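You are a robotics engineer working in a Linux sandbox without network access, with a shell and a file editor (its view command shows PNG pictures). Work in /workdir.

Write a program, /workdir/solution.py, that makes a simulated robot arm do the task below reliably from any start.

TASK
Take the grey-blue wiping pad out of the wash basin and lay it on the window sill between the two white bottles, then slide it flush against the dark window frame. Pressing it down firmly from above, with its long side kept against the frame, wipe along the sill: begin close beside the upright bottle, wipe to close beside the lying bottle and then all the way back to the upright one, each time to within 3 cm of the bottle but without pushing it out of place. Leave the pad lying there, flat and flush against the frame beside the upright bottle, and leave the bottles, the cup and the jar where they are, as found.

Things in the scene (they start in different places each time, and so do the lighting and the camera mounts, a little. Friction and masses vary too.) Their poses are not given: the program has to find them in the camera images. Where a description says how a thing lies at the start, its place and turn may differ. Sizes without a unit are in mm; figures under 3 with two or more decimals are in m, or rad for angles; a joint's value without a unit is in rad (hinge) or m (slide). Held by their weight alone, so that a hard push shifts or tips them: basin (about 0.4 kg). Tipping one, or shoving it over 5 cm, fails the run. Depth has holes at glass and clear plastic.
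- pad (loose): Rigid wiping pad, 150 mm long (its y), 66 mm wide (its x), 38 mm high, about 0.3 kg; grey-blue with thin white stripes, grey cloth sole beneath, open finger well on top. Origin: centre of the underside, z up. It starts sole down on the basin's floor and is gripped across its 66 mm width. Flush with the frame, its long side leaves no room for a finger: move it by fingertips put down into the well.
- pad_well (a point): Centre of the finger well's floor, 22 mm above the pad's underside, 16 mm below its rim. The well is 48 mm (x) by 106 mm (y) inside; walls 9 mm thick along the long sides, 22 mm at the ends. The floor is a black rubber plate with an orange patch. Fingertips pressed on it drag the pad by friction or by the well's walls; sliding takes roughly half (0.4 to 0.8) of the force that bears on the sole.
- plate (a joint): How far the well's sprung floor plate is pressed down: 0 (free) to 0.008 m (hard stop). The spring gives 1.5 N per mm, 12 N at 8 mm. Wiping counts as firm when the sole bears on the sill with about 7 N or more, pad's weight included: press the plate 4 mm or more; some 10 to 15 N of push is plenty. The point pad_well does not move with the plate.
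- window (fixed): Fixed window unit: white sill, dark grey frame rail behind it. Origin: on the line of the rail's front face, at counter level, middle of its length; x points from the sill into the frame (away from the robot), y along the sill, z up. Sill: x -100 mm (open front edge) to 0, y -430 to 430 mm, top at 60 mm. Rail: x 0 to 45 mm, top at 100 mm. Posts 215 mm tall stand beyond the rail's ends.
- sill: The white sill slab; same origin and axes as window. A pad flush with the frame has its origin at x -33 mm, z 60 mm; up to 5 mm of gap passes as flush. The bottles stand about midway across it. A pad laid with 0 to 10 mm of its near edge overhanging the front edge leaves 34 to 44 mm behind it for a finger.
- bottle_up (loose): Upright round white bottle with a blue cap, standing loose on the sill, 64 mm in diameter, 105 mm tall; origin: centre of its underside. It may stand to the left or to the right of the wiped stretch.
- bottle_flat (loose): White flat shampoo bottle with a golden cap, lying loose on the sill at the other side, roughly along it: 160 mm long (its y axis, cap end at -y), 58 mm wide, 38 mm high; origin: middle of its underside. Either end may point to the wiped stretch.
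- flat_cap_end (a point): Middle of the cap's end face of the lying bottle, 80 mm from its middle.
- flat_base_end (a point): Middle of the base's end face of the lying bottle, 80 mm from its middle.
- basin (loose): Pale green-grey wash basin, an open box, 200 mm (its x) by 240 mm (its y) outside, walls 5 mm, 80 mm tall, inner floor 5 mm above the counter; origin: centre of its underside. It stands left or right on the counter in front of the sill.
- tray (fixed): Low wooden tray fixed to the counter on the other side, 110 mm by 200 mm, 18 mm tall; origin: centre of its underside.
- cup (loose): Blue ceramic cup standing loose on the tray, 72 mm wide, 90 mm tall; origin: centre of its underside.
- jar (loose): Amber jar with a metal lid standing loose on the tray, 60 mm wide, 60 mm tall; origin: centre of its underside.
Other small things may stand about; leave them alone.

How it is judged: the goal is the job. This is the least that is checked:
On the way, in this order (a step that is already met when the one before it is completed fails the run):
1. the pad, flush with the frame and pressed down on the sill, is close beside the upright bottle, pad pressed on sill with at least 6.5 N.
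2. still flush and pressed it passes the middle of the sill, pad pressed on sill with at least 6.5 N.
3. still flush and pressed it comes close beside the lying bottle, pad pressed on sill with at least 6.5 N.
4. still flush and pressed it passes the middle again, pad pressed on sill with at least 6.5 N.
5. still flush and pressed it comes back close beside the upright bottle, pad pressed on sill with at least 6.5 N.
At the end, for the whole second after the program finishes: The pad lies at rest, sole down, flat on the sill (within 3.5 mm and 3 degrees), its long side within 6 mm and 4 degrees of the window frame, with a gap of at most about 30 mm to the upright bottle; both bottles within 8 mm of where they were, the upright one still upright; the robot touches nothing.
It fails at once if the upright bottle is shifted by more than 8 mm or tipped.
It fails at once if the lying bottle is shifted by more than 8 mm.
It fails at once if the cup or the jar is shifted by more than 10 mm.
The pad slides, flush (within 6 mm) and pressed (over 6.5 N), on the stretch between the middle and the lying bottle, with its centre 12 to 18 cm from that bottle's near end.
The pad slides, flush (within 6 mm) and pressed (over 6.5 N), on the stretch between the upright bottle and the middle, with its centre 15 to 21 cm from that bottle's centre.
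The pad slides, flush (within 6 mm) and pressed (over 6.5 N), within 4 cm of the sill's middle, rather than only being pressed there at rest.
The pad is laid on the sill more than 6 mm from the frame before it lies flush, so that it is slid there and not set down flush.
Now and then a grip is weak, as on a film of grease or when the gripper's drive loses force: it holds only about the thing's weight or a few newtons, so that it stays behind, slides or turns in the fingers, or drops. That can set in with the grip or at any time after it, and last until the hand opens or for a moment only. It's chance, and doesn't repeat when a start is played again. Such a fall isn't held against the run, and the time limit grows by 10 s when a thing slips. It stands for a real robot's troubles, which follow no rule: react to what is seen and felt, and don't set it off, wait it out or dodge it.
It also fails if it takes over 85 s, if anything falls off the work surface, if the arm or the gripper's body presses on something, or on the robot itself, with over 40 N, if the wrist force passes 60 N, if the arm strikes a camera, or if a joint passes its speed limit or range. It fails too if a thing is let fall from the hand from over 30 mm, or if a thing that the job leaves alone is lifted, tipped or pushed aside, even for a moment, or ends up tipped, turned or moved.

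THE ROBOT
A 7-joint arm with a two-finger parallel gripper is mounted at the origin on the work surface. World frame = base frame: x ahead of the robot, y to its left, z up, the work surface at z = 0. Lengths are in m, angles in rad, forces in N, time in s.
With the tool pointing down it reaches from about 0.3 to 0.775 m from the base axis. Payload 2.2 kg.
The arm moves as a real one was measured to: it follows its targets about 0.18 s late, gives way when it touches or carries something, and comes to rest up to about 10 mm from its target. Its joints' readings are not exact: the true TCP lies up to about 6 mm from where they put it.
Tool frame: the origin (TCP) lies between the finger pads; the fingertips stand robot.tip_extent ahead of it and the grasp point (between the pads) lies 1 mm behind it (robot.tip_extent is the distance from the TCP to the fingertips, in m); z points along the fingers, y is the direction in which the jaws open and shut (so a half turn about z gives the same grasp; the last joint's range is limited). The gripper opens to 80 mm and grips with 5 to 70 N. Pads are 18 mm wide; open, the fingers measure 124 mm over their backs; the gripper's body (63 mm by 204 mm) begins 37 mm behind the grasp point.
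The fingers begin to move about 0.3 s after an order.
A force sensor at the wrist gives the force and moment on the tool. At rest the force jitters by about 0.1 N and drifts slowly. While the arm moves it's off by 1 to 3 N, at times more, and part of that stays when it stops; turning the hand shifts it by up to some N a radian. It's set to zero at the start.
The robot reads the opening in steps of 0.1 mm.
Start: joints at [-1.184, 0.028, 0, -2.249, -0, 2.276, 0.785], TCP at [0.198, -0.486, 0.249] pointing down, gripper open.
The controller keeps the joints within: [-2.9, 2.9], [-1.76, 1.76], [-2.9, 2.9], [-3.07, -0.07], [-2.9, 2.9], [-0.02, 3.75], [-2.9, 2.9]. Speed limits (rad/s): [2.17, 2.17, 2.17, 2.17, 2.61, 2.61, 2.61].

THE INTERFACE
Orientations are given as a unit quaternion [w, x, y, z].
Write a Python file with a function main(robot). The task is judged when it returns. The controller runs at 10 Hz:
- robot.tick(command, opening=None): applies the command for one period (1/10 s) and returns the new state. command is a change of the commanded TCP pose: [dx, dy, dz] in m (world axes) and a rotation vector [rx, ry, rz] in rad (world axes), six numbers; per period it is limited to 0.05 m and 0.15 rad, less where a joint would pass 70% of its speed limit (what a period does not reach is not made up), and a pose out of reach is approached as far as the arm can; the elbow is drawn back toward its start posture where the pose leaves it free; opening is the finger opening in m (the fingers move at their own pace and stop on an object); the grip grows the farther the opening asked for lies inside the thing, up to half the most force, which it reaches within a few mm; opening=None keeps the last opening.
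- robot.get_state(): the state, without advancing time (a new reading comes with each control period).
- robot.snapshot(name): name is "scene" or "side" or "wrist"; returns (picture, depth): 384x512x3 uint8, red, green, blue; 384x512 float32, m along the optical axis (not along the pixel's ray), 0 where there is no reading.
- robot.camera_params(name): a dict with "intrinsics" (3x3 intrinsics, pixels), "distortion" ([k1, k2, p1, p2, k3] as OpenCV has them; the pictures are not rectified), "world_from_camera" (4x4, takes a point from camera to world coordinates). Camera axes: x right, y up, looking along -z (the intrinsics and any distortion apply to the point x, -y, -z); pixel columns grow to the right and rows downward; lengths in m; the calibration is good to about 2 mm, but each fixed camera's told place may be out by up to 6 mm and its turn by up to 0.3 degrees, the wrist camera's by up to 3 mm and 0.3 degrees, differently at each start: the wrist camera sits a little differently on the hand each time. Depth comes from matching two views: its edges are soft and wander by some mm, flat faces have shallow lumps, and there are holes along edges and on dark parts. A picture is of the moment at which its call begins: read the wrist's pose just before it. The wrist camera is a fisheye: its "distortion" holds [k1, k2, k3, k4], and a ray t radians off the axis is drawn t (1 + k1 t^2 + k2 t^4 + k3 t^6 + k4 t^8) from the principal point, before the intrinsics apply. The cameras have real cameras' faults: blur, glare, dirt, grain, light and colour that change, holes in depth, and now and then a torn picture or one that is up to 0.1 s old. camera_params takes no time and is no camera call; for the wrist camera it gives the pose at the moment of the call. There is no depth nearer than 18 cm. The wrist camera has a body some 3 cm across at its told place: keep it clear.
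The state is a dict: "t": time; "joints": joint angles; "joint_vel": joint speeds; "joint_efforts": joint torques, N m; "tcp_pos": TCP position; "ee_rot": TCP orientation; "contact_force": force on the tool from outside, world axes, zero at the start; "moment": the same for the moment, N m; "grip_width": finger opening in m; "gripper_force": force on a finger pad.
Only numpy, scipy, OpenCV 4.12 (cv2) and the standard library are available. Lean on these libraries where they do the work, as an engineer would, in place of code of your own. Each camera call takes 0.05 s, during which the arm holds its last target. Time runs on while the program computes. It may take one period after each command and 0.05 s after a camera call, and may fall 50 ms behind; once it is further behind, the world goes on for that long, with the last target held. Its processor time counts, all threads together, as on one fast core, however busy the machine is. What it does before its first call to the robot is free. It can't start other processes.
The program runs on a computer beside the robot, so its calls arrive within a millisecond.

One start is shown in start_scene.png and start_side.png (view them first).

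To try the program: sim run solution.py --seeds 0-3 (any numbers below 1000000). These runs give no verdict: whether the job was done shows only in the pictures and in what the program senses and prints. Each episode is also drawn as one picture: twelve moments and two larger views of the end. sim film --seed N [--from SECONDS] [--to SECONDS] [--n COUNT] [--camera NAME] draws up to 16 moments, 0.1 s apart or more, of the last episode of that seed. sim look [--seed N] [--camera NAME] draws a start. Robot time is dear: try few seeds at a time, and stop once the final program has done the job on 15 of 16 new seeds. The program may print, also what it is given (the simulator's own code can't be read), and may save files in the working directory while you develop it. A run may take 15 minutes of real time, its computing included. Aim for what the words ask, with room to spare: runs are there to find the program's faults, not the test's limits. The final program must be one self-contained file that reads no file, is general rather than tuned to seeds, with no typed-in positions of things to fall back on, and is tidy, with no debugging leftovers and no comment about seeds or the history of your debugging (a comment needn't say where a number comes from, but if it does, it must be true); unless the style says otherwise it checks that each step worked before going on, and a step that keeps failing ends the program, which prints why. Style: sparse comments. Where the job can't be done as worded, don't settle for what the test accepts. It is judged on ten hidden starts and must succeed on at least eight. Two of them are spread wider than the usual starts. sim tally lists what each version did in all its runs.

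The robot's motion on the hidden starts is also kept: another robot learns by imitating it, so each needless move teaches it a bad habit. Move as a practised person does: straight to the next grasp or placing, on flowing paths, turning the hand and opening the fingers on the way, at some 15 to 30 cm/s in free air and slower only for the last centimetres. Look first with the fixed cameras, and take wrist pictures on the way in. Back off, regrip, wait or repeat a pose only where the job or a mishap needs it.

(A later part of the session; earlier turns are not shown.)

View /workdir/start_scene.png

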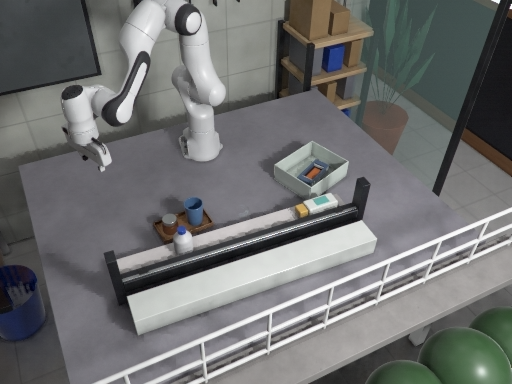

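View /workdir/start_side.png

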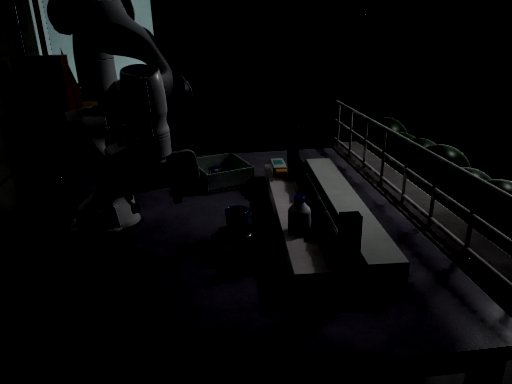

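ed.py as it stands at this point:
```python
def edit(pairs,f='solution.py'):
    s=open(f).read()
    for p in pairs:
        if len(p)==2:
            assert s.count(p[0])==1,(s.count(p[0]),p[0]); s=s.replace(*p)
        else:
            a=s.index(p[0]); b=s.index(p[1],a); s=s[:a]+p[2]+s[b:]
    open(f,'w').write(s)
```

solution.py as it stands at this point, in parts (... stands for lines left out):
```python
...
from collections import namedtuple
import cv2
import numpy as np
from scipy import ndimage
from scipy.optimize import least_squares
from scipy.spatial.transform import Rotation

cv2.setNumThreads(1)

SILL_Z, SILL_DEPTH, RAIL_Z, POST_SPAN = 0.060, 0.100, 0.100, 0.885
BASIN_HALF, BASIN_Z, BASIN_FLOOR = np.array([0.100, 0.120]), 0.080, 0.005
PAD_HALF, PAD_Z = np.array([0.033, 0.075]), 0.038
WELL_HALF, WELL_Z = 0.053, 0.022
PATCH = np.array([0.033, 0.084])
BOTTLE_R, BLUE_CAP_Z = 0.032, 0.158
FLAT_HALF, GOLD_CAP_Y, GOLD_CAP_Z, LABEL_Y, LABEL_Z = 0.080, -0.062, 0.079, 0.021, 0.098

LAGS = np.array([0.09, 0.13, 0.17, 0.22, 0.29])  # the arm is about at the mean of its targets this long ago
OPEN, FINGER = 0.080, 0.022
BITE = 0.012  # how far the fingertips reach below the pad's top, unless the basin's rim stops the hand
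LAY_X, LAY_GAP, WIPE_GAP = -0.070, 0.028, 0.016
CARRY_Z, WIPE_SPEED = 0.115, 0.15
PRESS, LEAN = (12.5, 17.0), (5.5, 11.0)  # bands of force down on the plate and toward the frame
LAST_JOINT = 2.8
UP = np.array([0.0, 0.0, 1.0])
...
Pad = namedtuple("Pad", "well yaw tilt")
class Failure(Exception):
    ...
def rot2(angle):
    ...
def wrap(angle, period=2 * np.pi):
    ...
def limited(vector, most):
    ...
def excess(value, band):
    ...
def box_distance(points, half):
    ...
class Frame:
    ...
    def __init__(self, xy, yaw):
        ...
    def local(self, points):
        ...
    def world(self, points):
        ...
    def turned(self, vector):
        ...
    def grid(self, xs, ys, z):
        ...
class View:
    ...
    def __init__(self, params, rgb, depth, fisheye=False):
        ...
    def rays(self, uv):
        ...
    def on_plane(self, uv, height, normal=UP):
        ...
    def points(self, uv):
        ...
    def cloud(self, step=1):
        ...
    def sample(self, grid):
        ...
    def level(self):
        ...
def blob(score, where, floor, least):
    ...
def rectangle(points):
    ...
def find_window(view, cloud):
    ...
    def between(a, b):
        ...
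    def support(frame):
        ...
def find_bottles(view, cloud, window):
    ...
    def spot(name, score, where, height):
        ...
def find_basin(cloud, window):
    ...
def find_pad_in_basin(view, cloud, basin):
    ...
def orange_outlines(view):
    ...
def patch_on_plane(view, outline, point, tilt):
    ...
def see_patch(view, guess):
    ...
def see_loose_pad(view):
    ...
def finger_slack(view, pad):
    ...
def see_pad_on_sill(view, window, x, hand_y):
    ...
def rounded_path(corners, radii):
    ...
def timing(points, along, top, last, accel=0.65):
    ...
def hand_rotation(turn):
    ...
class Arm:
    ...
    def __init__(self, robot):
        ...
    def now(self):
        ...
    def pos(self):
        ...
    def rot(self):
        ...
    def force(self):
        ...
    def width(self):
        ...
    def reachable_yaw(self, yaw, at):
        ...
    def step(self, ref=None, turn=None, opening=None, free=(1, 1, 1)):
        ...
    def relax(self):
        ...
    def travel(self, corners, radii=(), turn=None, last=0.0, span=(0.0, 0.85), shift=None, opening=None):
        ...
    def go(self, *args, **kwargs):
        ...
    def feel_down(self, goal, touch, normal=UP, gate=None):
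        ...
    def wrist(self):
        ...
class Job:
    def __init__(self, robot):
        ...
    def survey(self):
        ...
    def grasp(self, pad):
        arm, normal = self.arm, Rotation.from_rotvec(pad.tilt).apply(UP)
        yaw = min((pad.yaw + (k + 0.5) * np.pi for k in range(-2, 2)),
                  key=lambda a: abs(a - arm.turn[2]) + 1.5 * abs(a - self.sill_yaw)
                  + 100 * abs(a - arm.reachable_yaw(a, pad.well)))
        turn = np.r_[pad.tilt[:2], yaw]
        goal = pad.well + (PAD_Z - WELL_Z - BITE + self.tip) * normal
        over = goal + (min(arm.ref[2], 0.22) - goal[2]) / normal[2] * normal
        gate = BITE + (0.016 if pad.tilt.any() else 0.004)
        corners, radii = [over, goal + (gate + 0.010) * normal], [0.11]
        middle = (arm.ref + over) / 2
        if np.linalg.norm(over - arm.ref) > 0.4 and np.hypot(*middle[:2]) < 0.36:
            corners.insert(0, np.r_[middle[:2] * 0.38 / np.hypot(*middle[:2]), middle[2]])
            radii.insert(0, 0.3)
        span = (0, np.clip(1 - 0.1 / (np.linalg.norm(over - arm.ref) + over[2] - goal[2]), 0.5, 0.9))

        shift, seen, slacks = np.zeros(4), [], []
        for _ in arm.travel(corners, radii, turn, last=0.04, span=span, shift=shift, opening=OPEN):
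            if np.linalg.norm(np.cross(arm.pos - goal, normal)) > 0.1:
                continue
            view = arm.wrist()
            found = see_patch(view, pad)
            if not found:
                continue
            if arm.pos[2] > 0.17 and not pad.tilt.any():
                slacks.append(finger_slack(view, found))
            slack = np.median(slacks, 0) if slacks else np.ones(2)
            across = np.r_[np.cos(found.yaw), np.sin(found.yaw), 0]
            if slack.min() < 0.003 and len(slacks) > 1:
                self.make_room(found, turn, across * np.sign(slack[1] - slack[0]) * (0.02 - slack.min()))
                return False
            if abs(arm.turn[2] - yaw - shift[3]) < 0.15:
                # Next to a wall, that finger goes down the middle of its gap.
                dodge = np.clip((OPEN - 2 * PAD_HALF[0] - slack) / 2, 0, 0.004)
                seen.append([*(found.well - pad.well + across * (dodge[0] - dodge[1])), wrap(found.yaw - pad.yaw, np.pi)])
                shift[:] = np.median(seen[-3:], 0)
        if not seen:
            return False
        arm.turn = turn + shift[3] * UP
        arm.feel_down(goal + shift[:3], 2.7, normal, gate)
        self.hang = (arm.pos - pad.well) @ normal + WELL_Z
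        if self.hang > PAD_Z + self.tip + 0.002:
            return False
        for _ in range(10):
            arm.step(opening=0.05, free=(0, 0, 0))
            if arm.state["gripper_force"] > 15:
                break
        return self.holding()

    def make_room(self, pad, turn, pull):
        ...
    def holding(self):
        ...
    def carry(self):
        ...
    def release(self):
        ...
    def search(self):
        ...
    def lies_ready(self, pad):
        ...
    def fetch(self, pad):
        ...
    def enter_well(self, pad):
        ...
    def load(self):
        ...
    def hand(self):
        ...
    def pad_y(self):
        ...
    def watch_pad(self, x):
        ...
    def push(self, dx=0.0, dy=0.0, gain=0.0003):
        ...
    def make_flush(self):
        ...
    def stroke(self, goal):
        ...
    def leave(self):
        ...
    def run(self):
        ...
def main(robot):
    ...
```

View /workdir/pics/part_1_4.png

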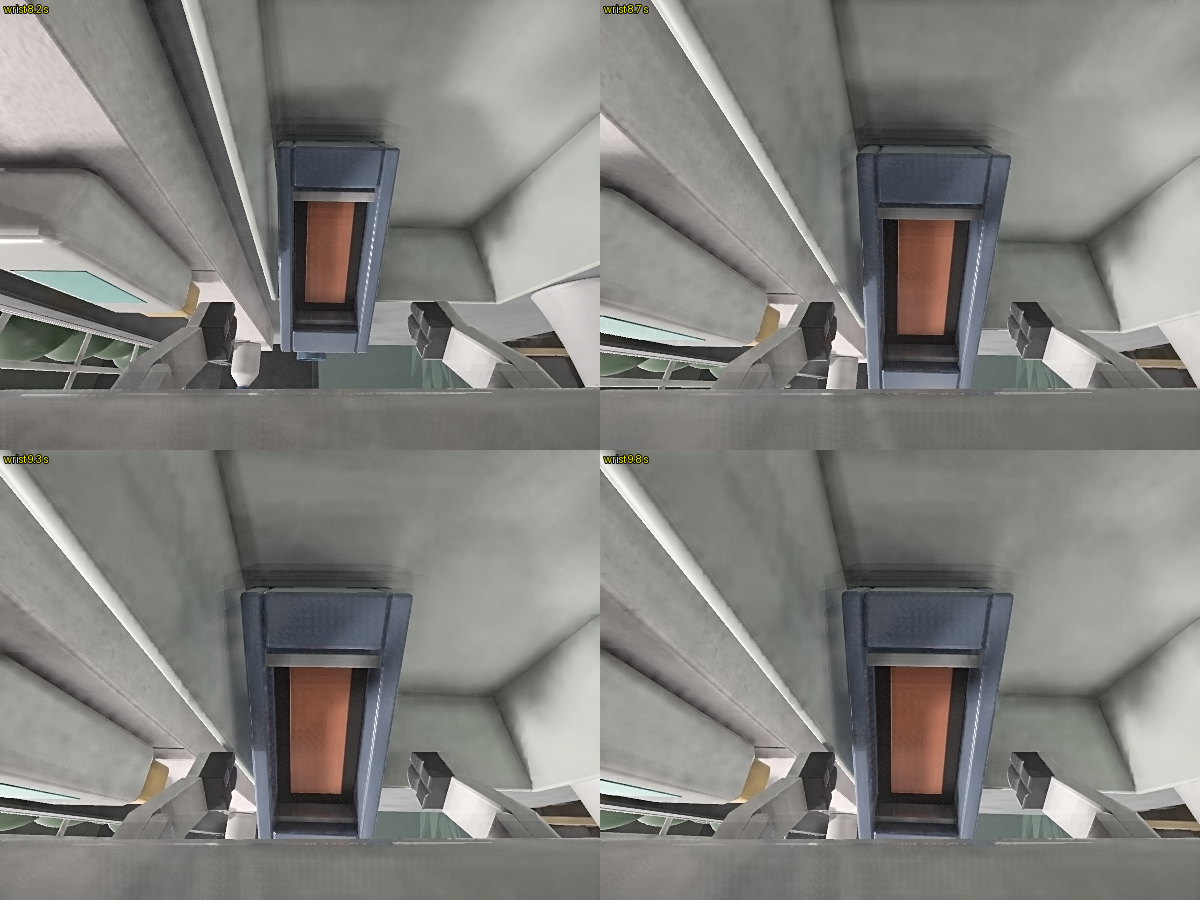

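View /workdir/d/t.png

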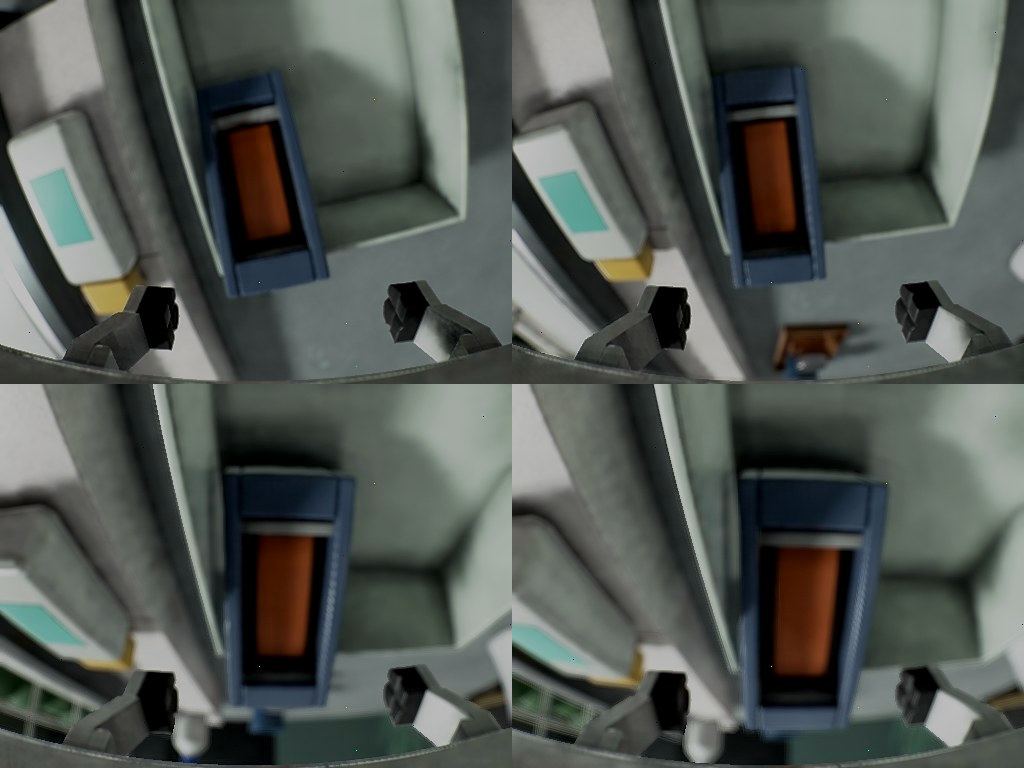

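```bash
cd /workdir && python3 - <<'E'
import ast,re
s=open('solution.py').read(); t=ast.parse(s)
names={n.id for n in ast.walk(t) if isinstance(n,ast.Name) and isinstance(n.ctx,ast.Store)}|{n.name for n in ast.walk(t) if isinstance(n,ast.FunctionDef)}
print([n for n in names if len(re.findall(r'\b'+n+r'\b',s))<2]); print(max(map(len,s.splitlines())))
E
```

```text
['main', 'BASIN_Z']
122
```

```bash
cd /workdir && python3 - <<'E'
from ed import edit
edit([("BASIN_HALF, BASIN_Z, BASIN_FLOOR = np.array([0.100, 0.120]), 0.080, 0.005","BASIN_HALF, BASIN_FLOOR = np.array([0.100, 0.120]), 0.005"),
("                seen.append([*(found.well - pad.well + across * (dodge[0] - dodge[1])), wrap(found.yaw - pad.yaw, np.pi)])\n",
"                aim = found.well + across * (dodge[0] - dodge[1])\n                seen.append([*(aim - pad.well), wrap(found.yaw - pad.yaw, np.pi)])\n")])
E
sim run solution.py --seeds 100-103
```

```text
seed 100: ran (22.54 s, 0.14 s of it while the program computed)
  peaks (forces smoothed over 0.04 s; joint_speed as a share of its limit): {'wrist_N': 25.62, 'joint_speed': 0.31}
seed 101: ran (20.29 s, 0.14 s of it while the program computed)
  peaks (forces smoothed over 0.04 s; joint_speed as a share of its limit): {'wrist_N': 26.25, 'joint_speed': 0.4}
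seed 102: ran (20.08 s, 0.13 s of it while the program computed)
  peaks (forces smoothed over 0.04 s; joint_speed as a share of its limit): {'wrist_N': 23.82, 'joint_speed': 0.5}
seed 103: ran (20.84 s, 0.14 s of it while the program computed)
  peaks (forces smoothed over 0.04 s; joint_speed as a share of its limit): {'wrist_N': 25.83, 'joint_speed': 0.33}
seed 100 drawn, picture: /workdir/pics/film_53_100.png
seed 101 drawn, picture: /workdir/pics/film_53_101.png
seed 102 drawn, picture: /workdir/pics/film_53_102.png
seed 103 drawn, picture: /workdir/pics/film_53_103.png
4 run
```

View /workdir/pics/film_53_100.png

View /workdir/pics/film_53_101.png

View /workdir/pics/film_53_102.png

View /workdir/pics/film_53_103.png

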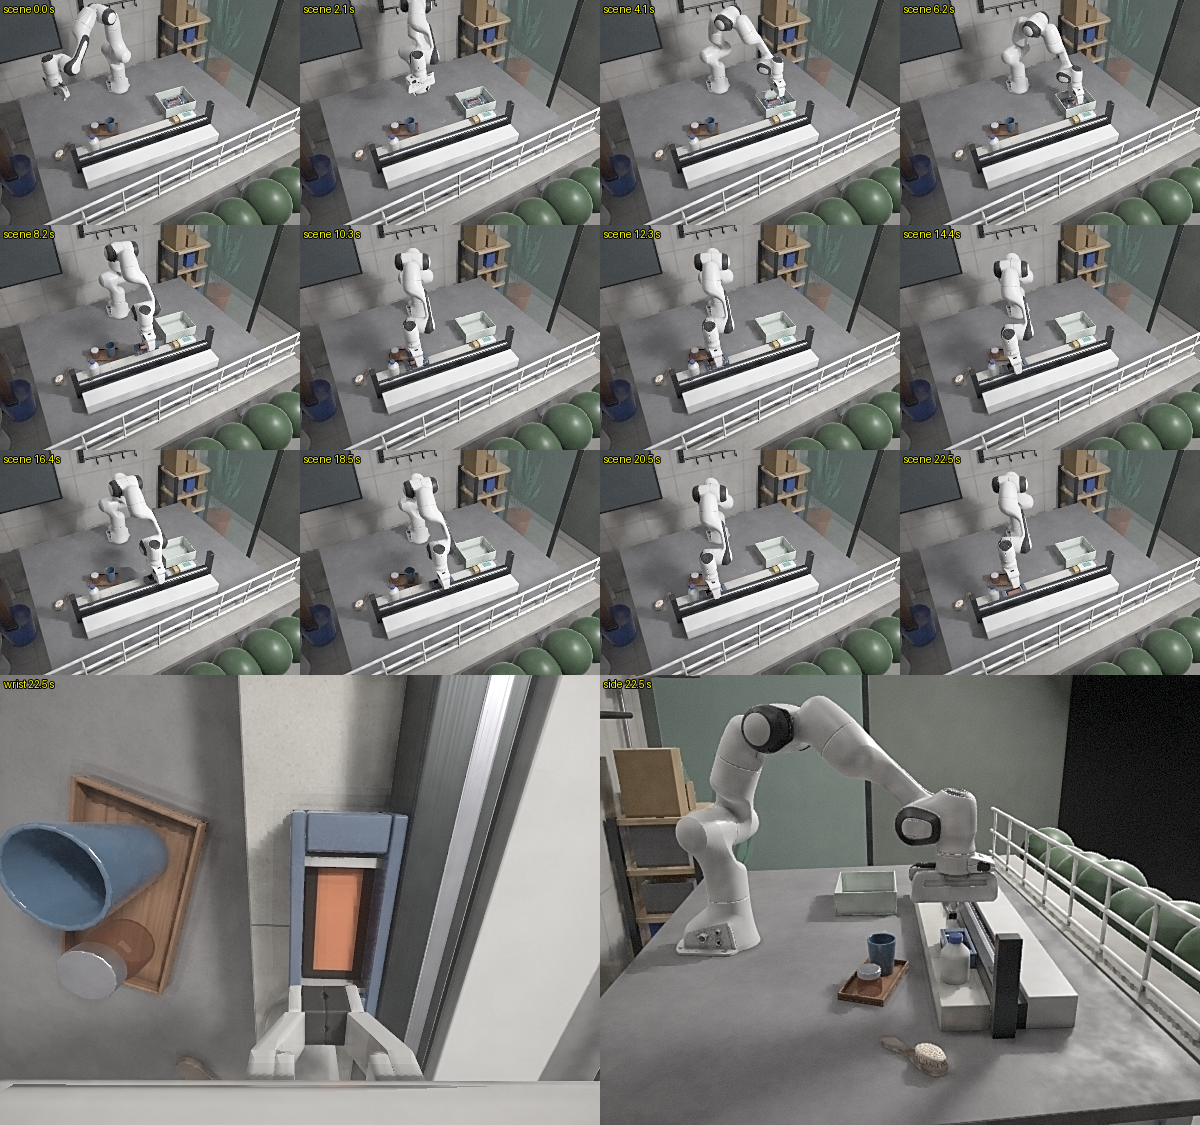

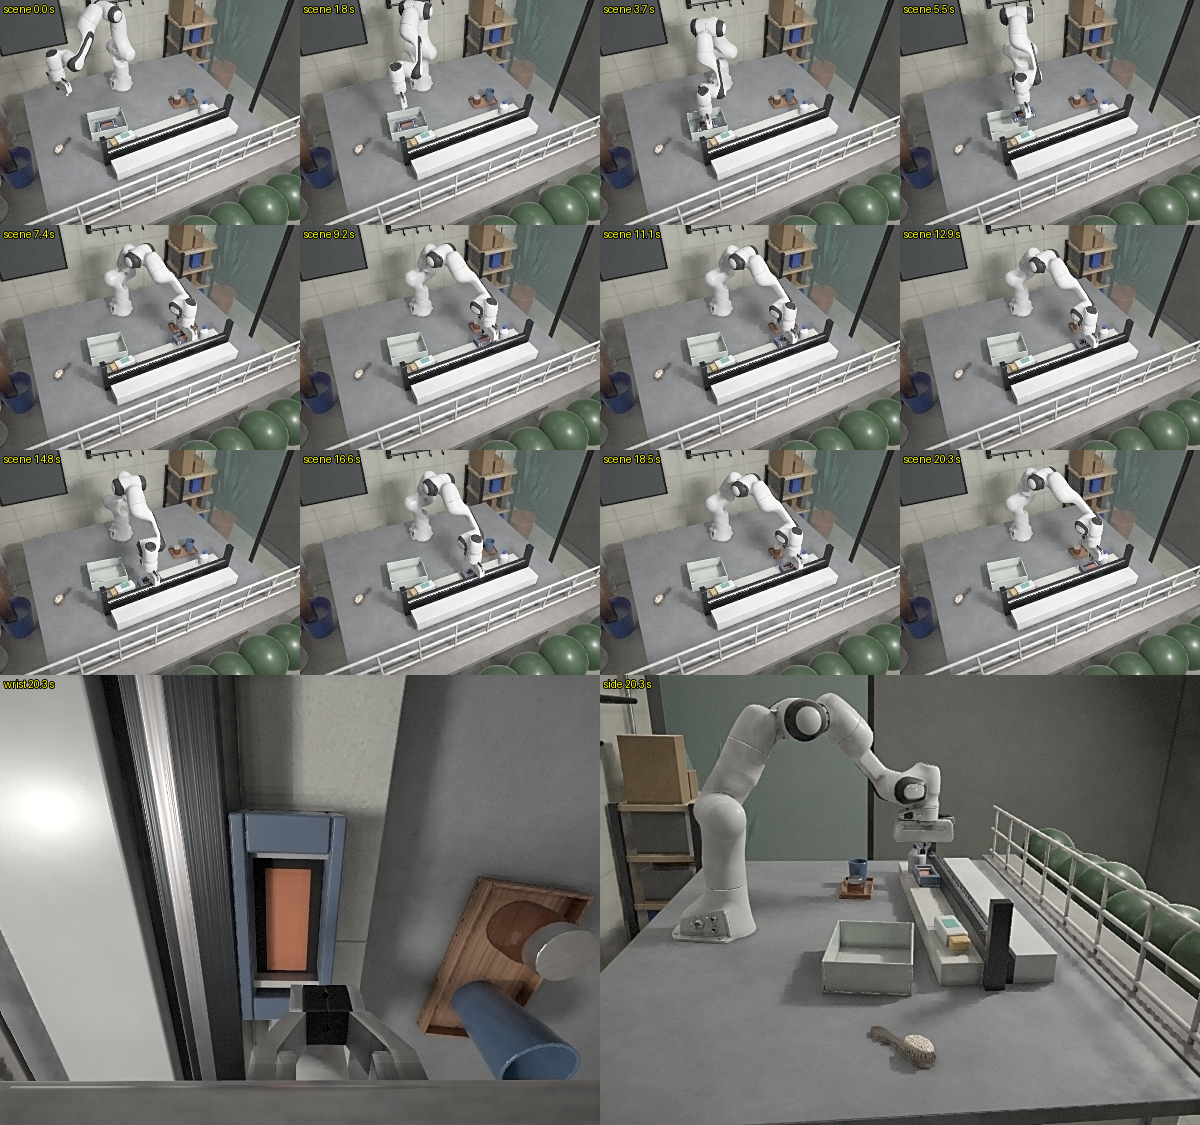

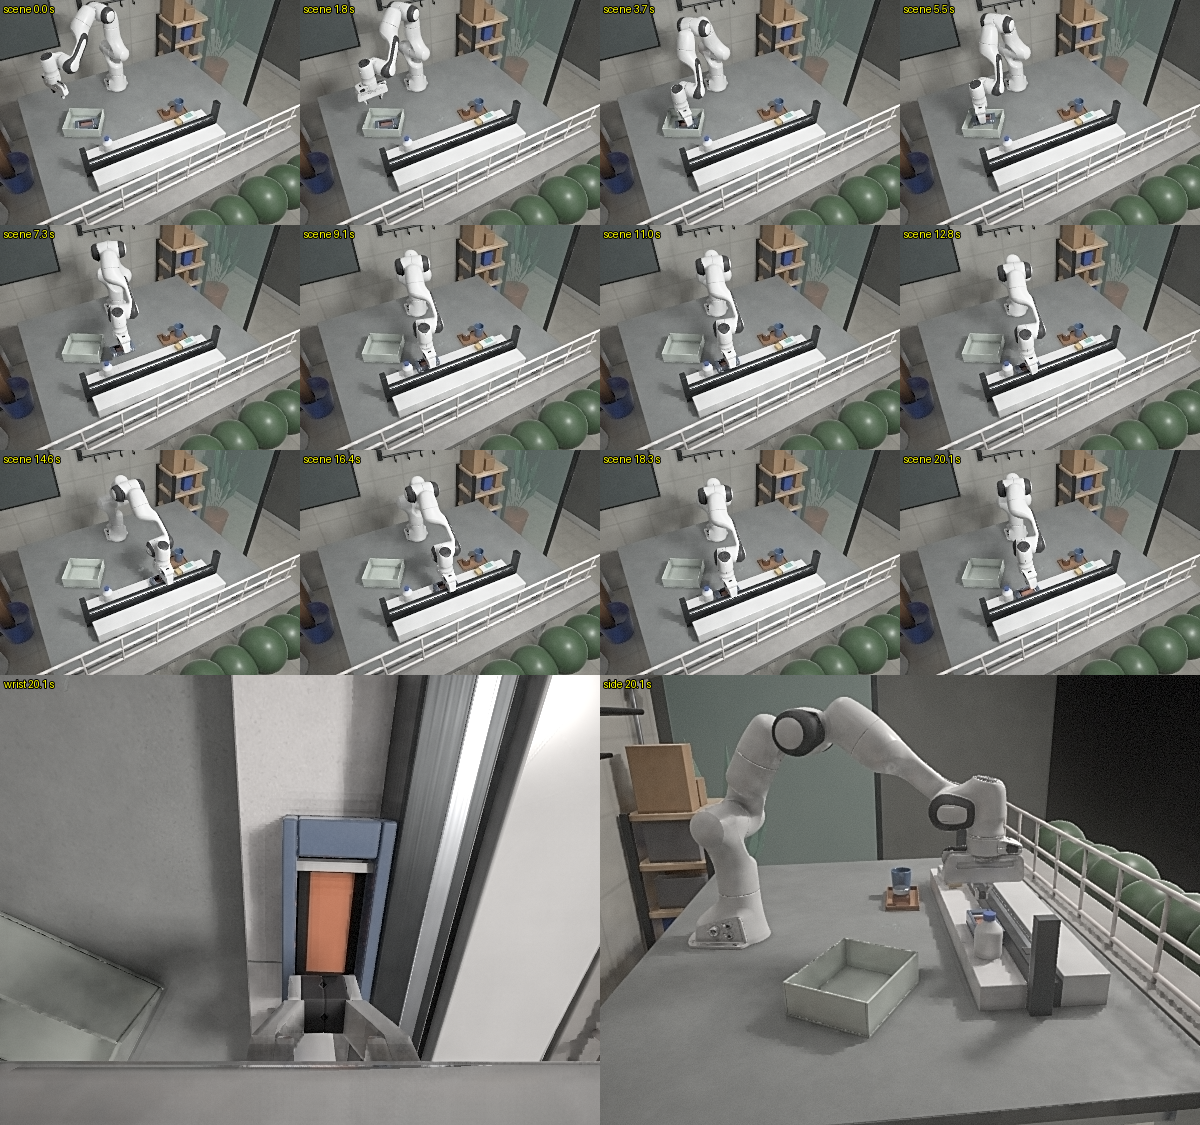

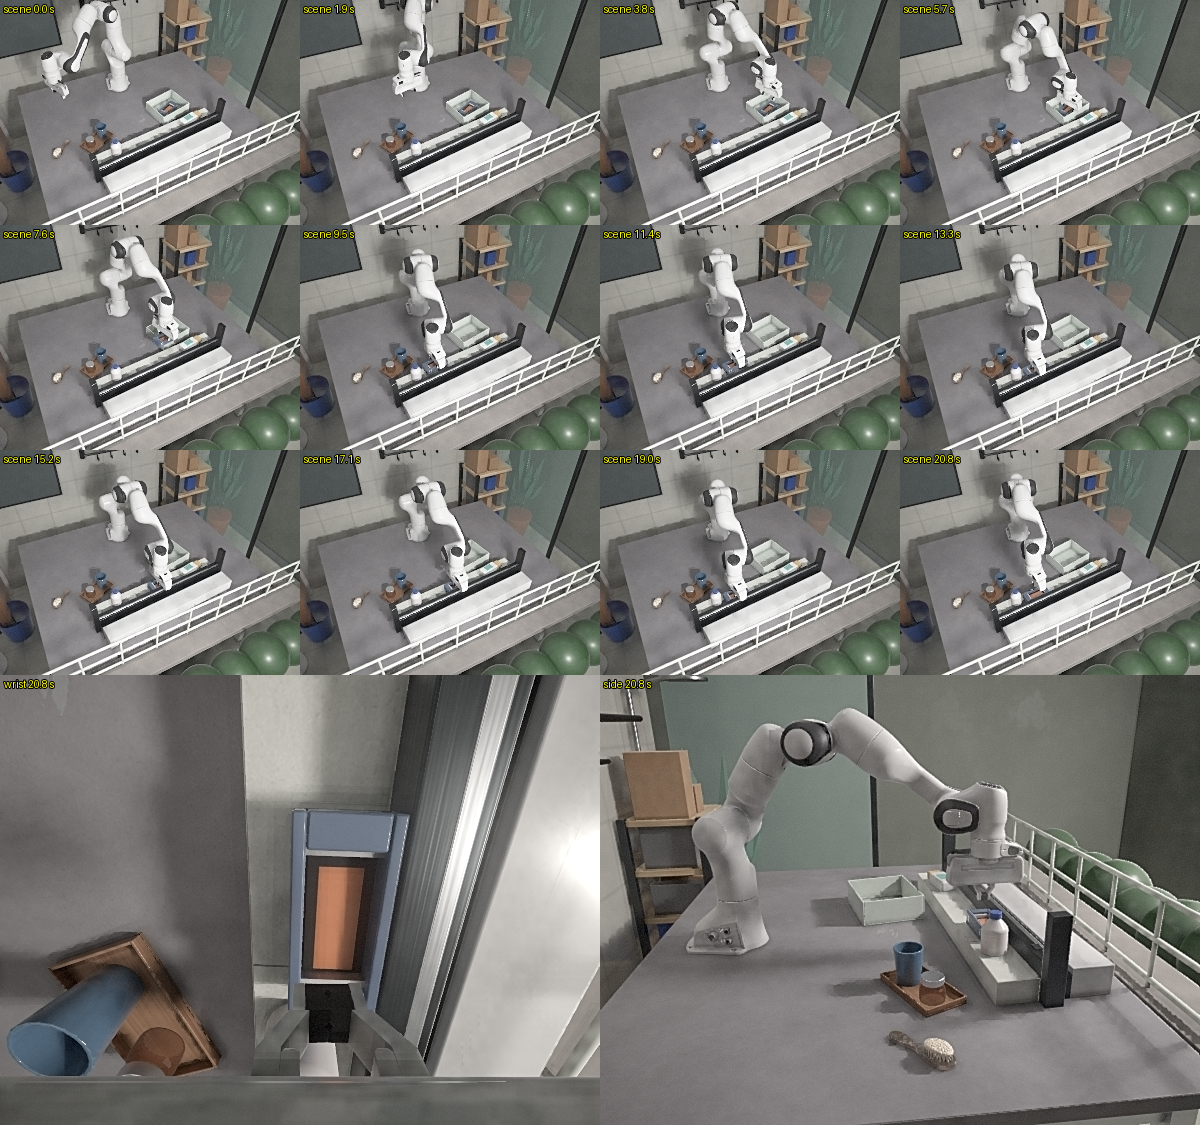

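```bash
cd /workdir && sim run solution.py --seeds 104-109
```

```text
seed 104: ran (22.11 s, 0.16 s of it while the program computed)
  peaks (forces smoothed over 0.04 s; joint_speed as a share of its limit): {'wrist_N': 25.13, 'joint_speed': 0.44}
seed 105: ran (20.69 s, 0.14 s of it while the program computed)
  peaks (forces smoothed over 0.04 s; joint_speed as a share of its limit): {'wrist_N': 27.74, 'joint_speed': 0.44}
seed 106: ran (22.0 s, 0.15 s of it while the program computed)
  peaks (forces smoothed over 0.04 s; joint_speed as a share of its limit): {'wrist_N': 26.6, 'joint_speed': 0.32}
seed 107: ran (20.72 s, 0.17 s of it while the program computed)
  peaks (forces smoothed over 0.04 s; joint_speed as a share of its limit): {'wrist_N': 26.25, 'joint_speed': 0.62}
seed 108: ran (19.28 s, 0.13 s of it while the program computed)
  peaks (forces smoothed over 0.04 s; joint_speed as a share of its limit): {'wrist_N': 26.53, 'joint_speed': 0.42}
seed 109: ran (21.44 s, 0.14 s of it while the program computed)
  peaks (forces smoothed over 0.04 s; joint_speed as a share of its limit): {'wrist_N': 24.32, 'joint_speed': 0.49}
seed 104 drawn, picture: /workdir/pics/film_59_104.png
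seed 105 drawn, picture: /workdir/pics/film_59_105.png
seed 106 drawn, picture: /workdir/pics/film_59_106.png
seed 107 drawn, picture: /workdir/pics/film_59_107.png
seed 108 drawn, picture: /workdir/pics/film_59_108.png
seed 109 drawn, picture: /workdir/pics/film_59_109.png
6 run
```

View /workdir/pics/film_59_104.png

View /workdir/pics/film_59_105.png

View /workdir/pics/film_59_106.png

View /workdir/pics/film_59_107.png

View /workdir/pics/film_59_108.png

View /workdir/pics/film_59_109.png

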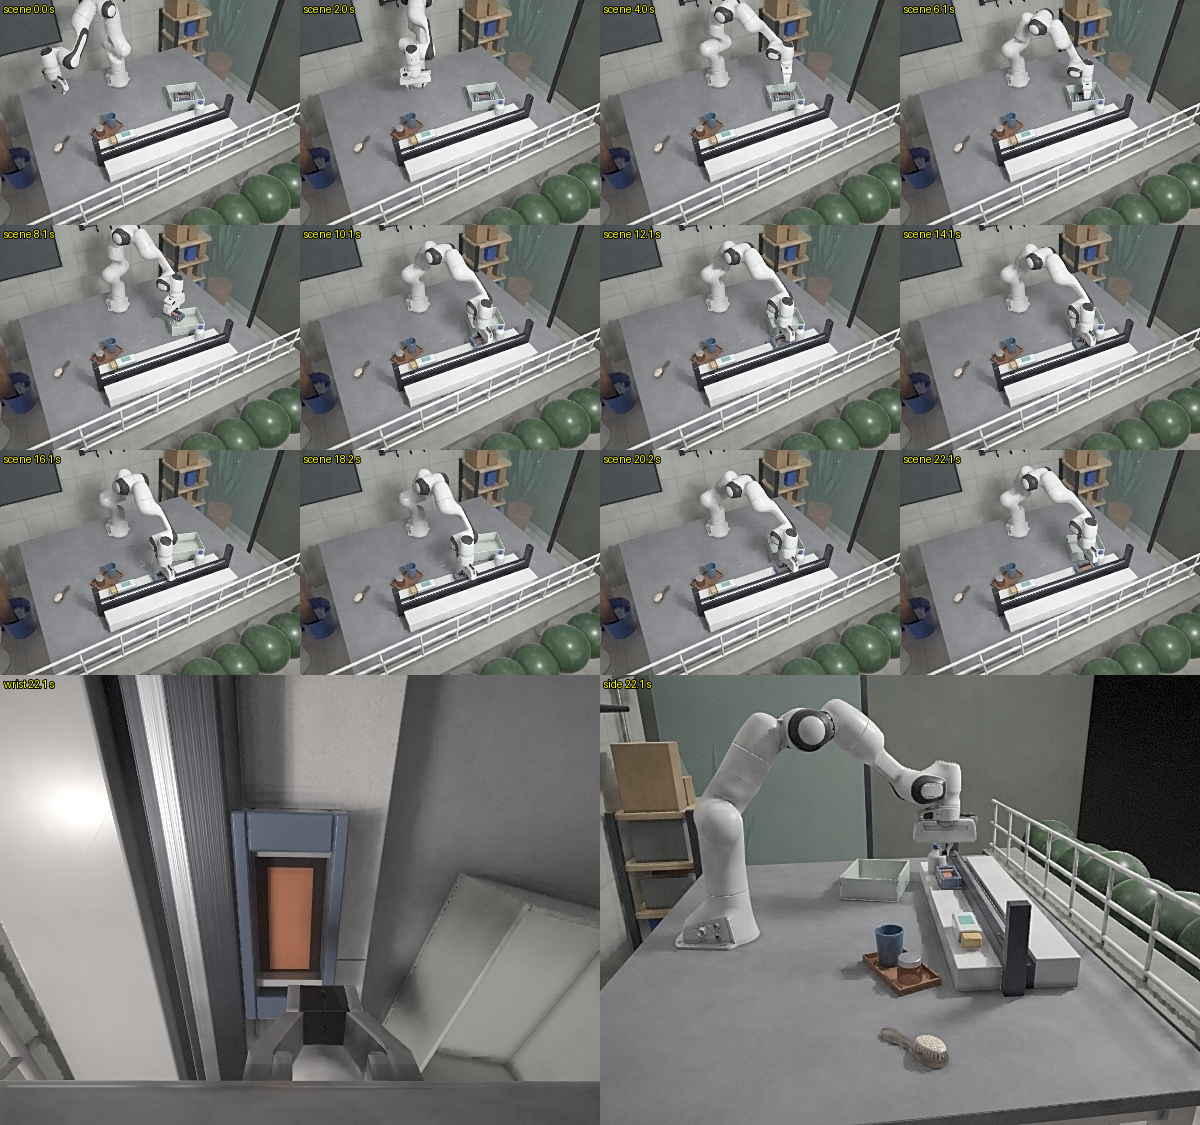

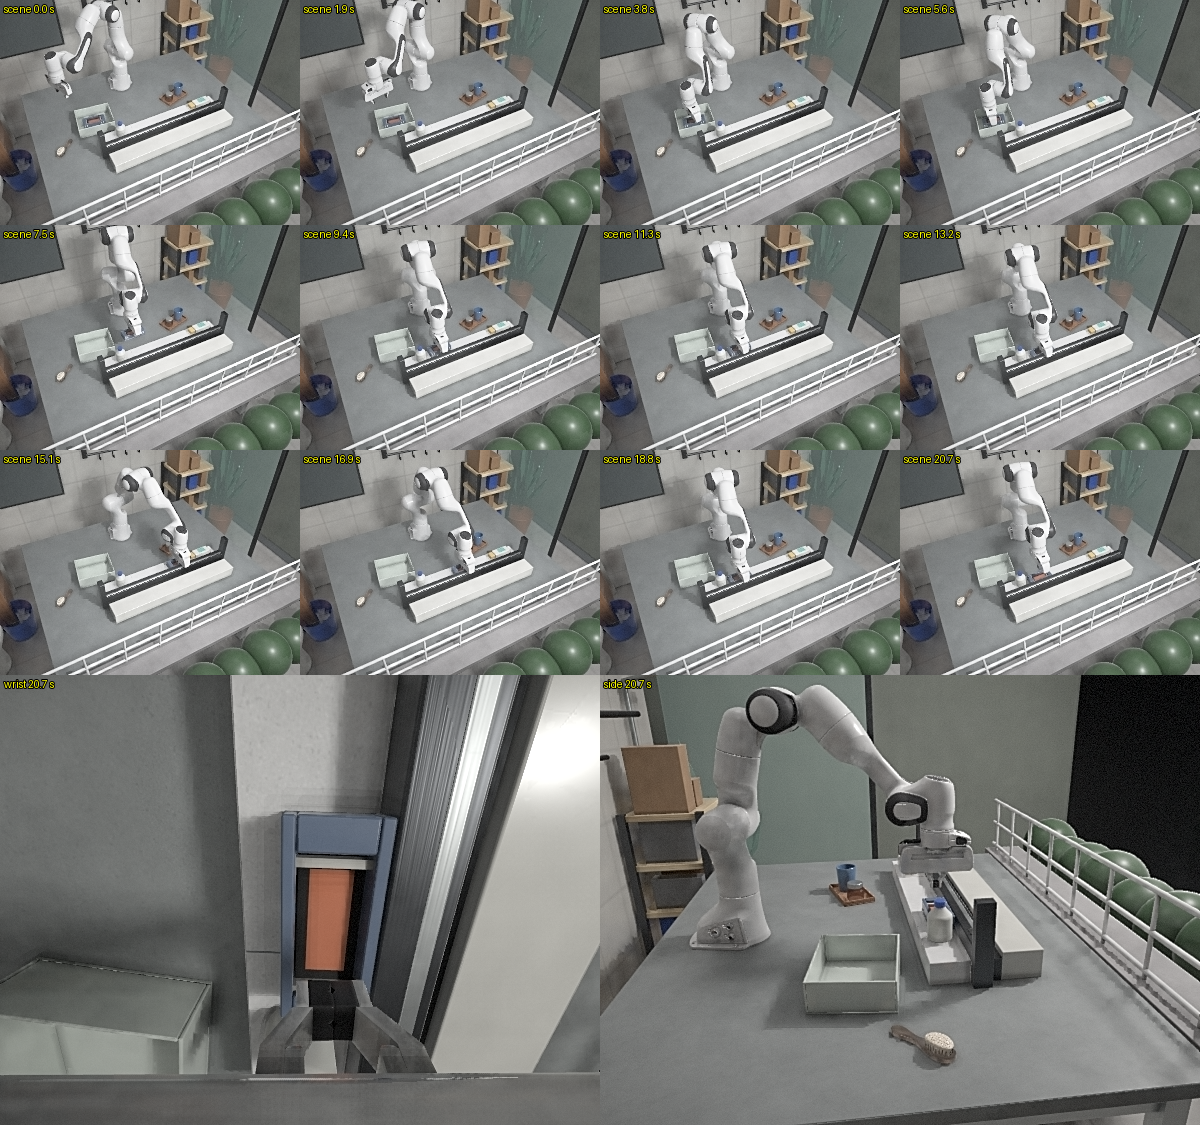

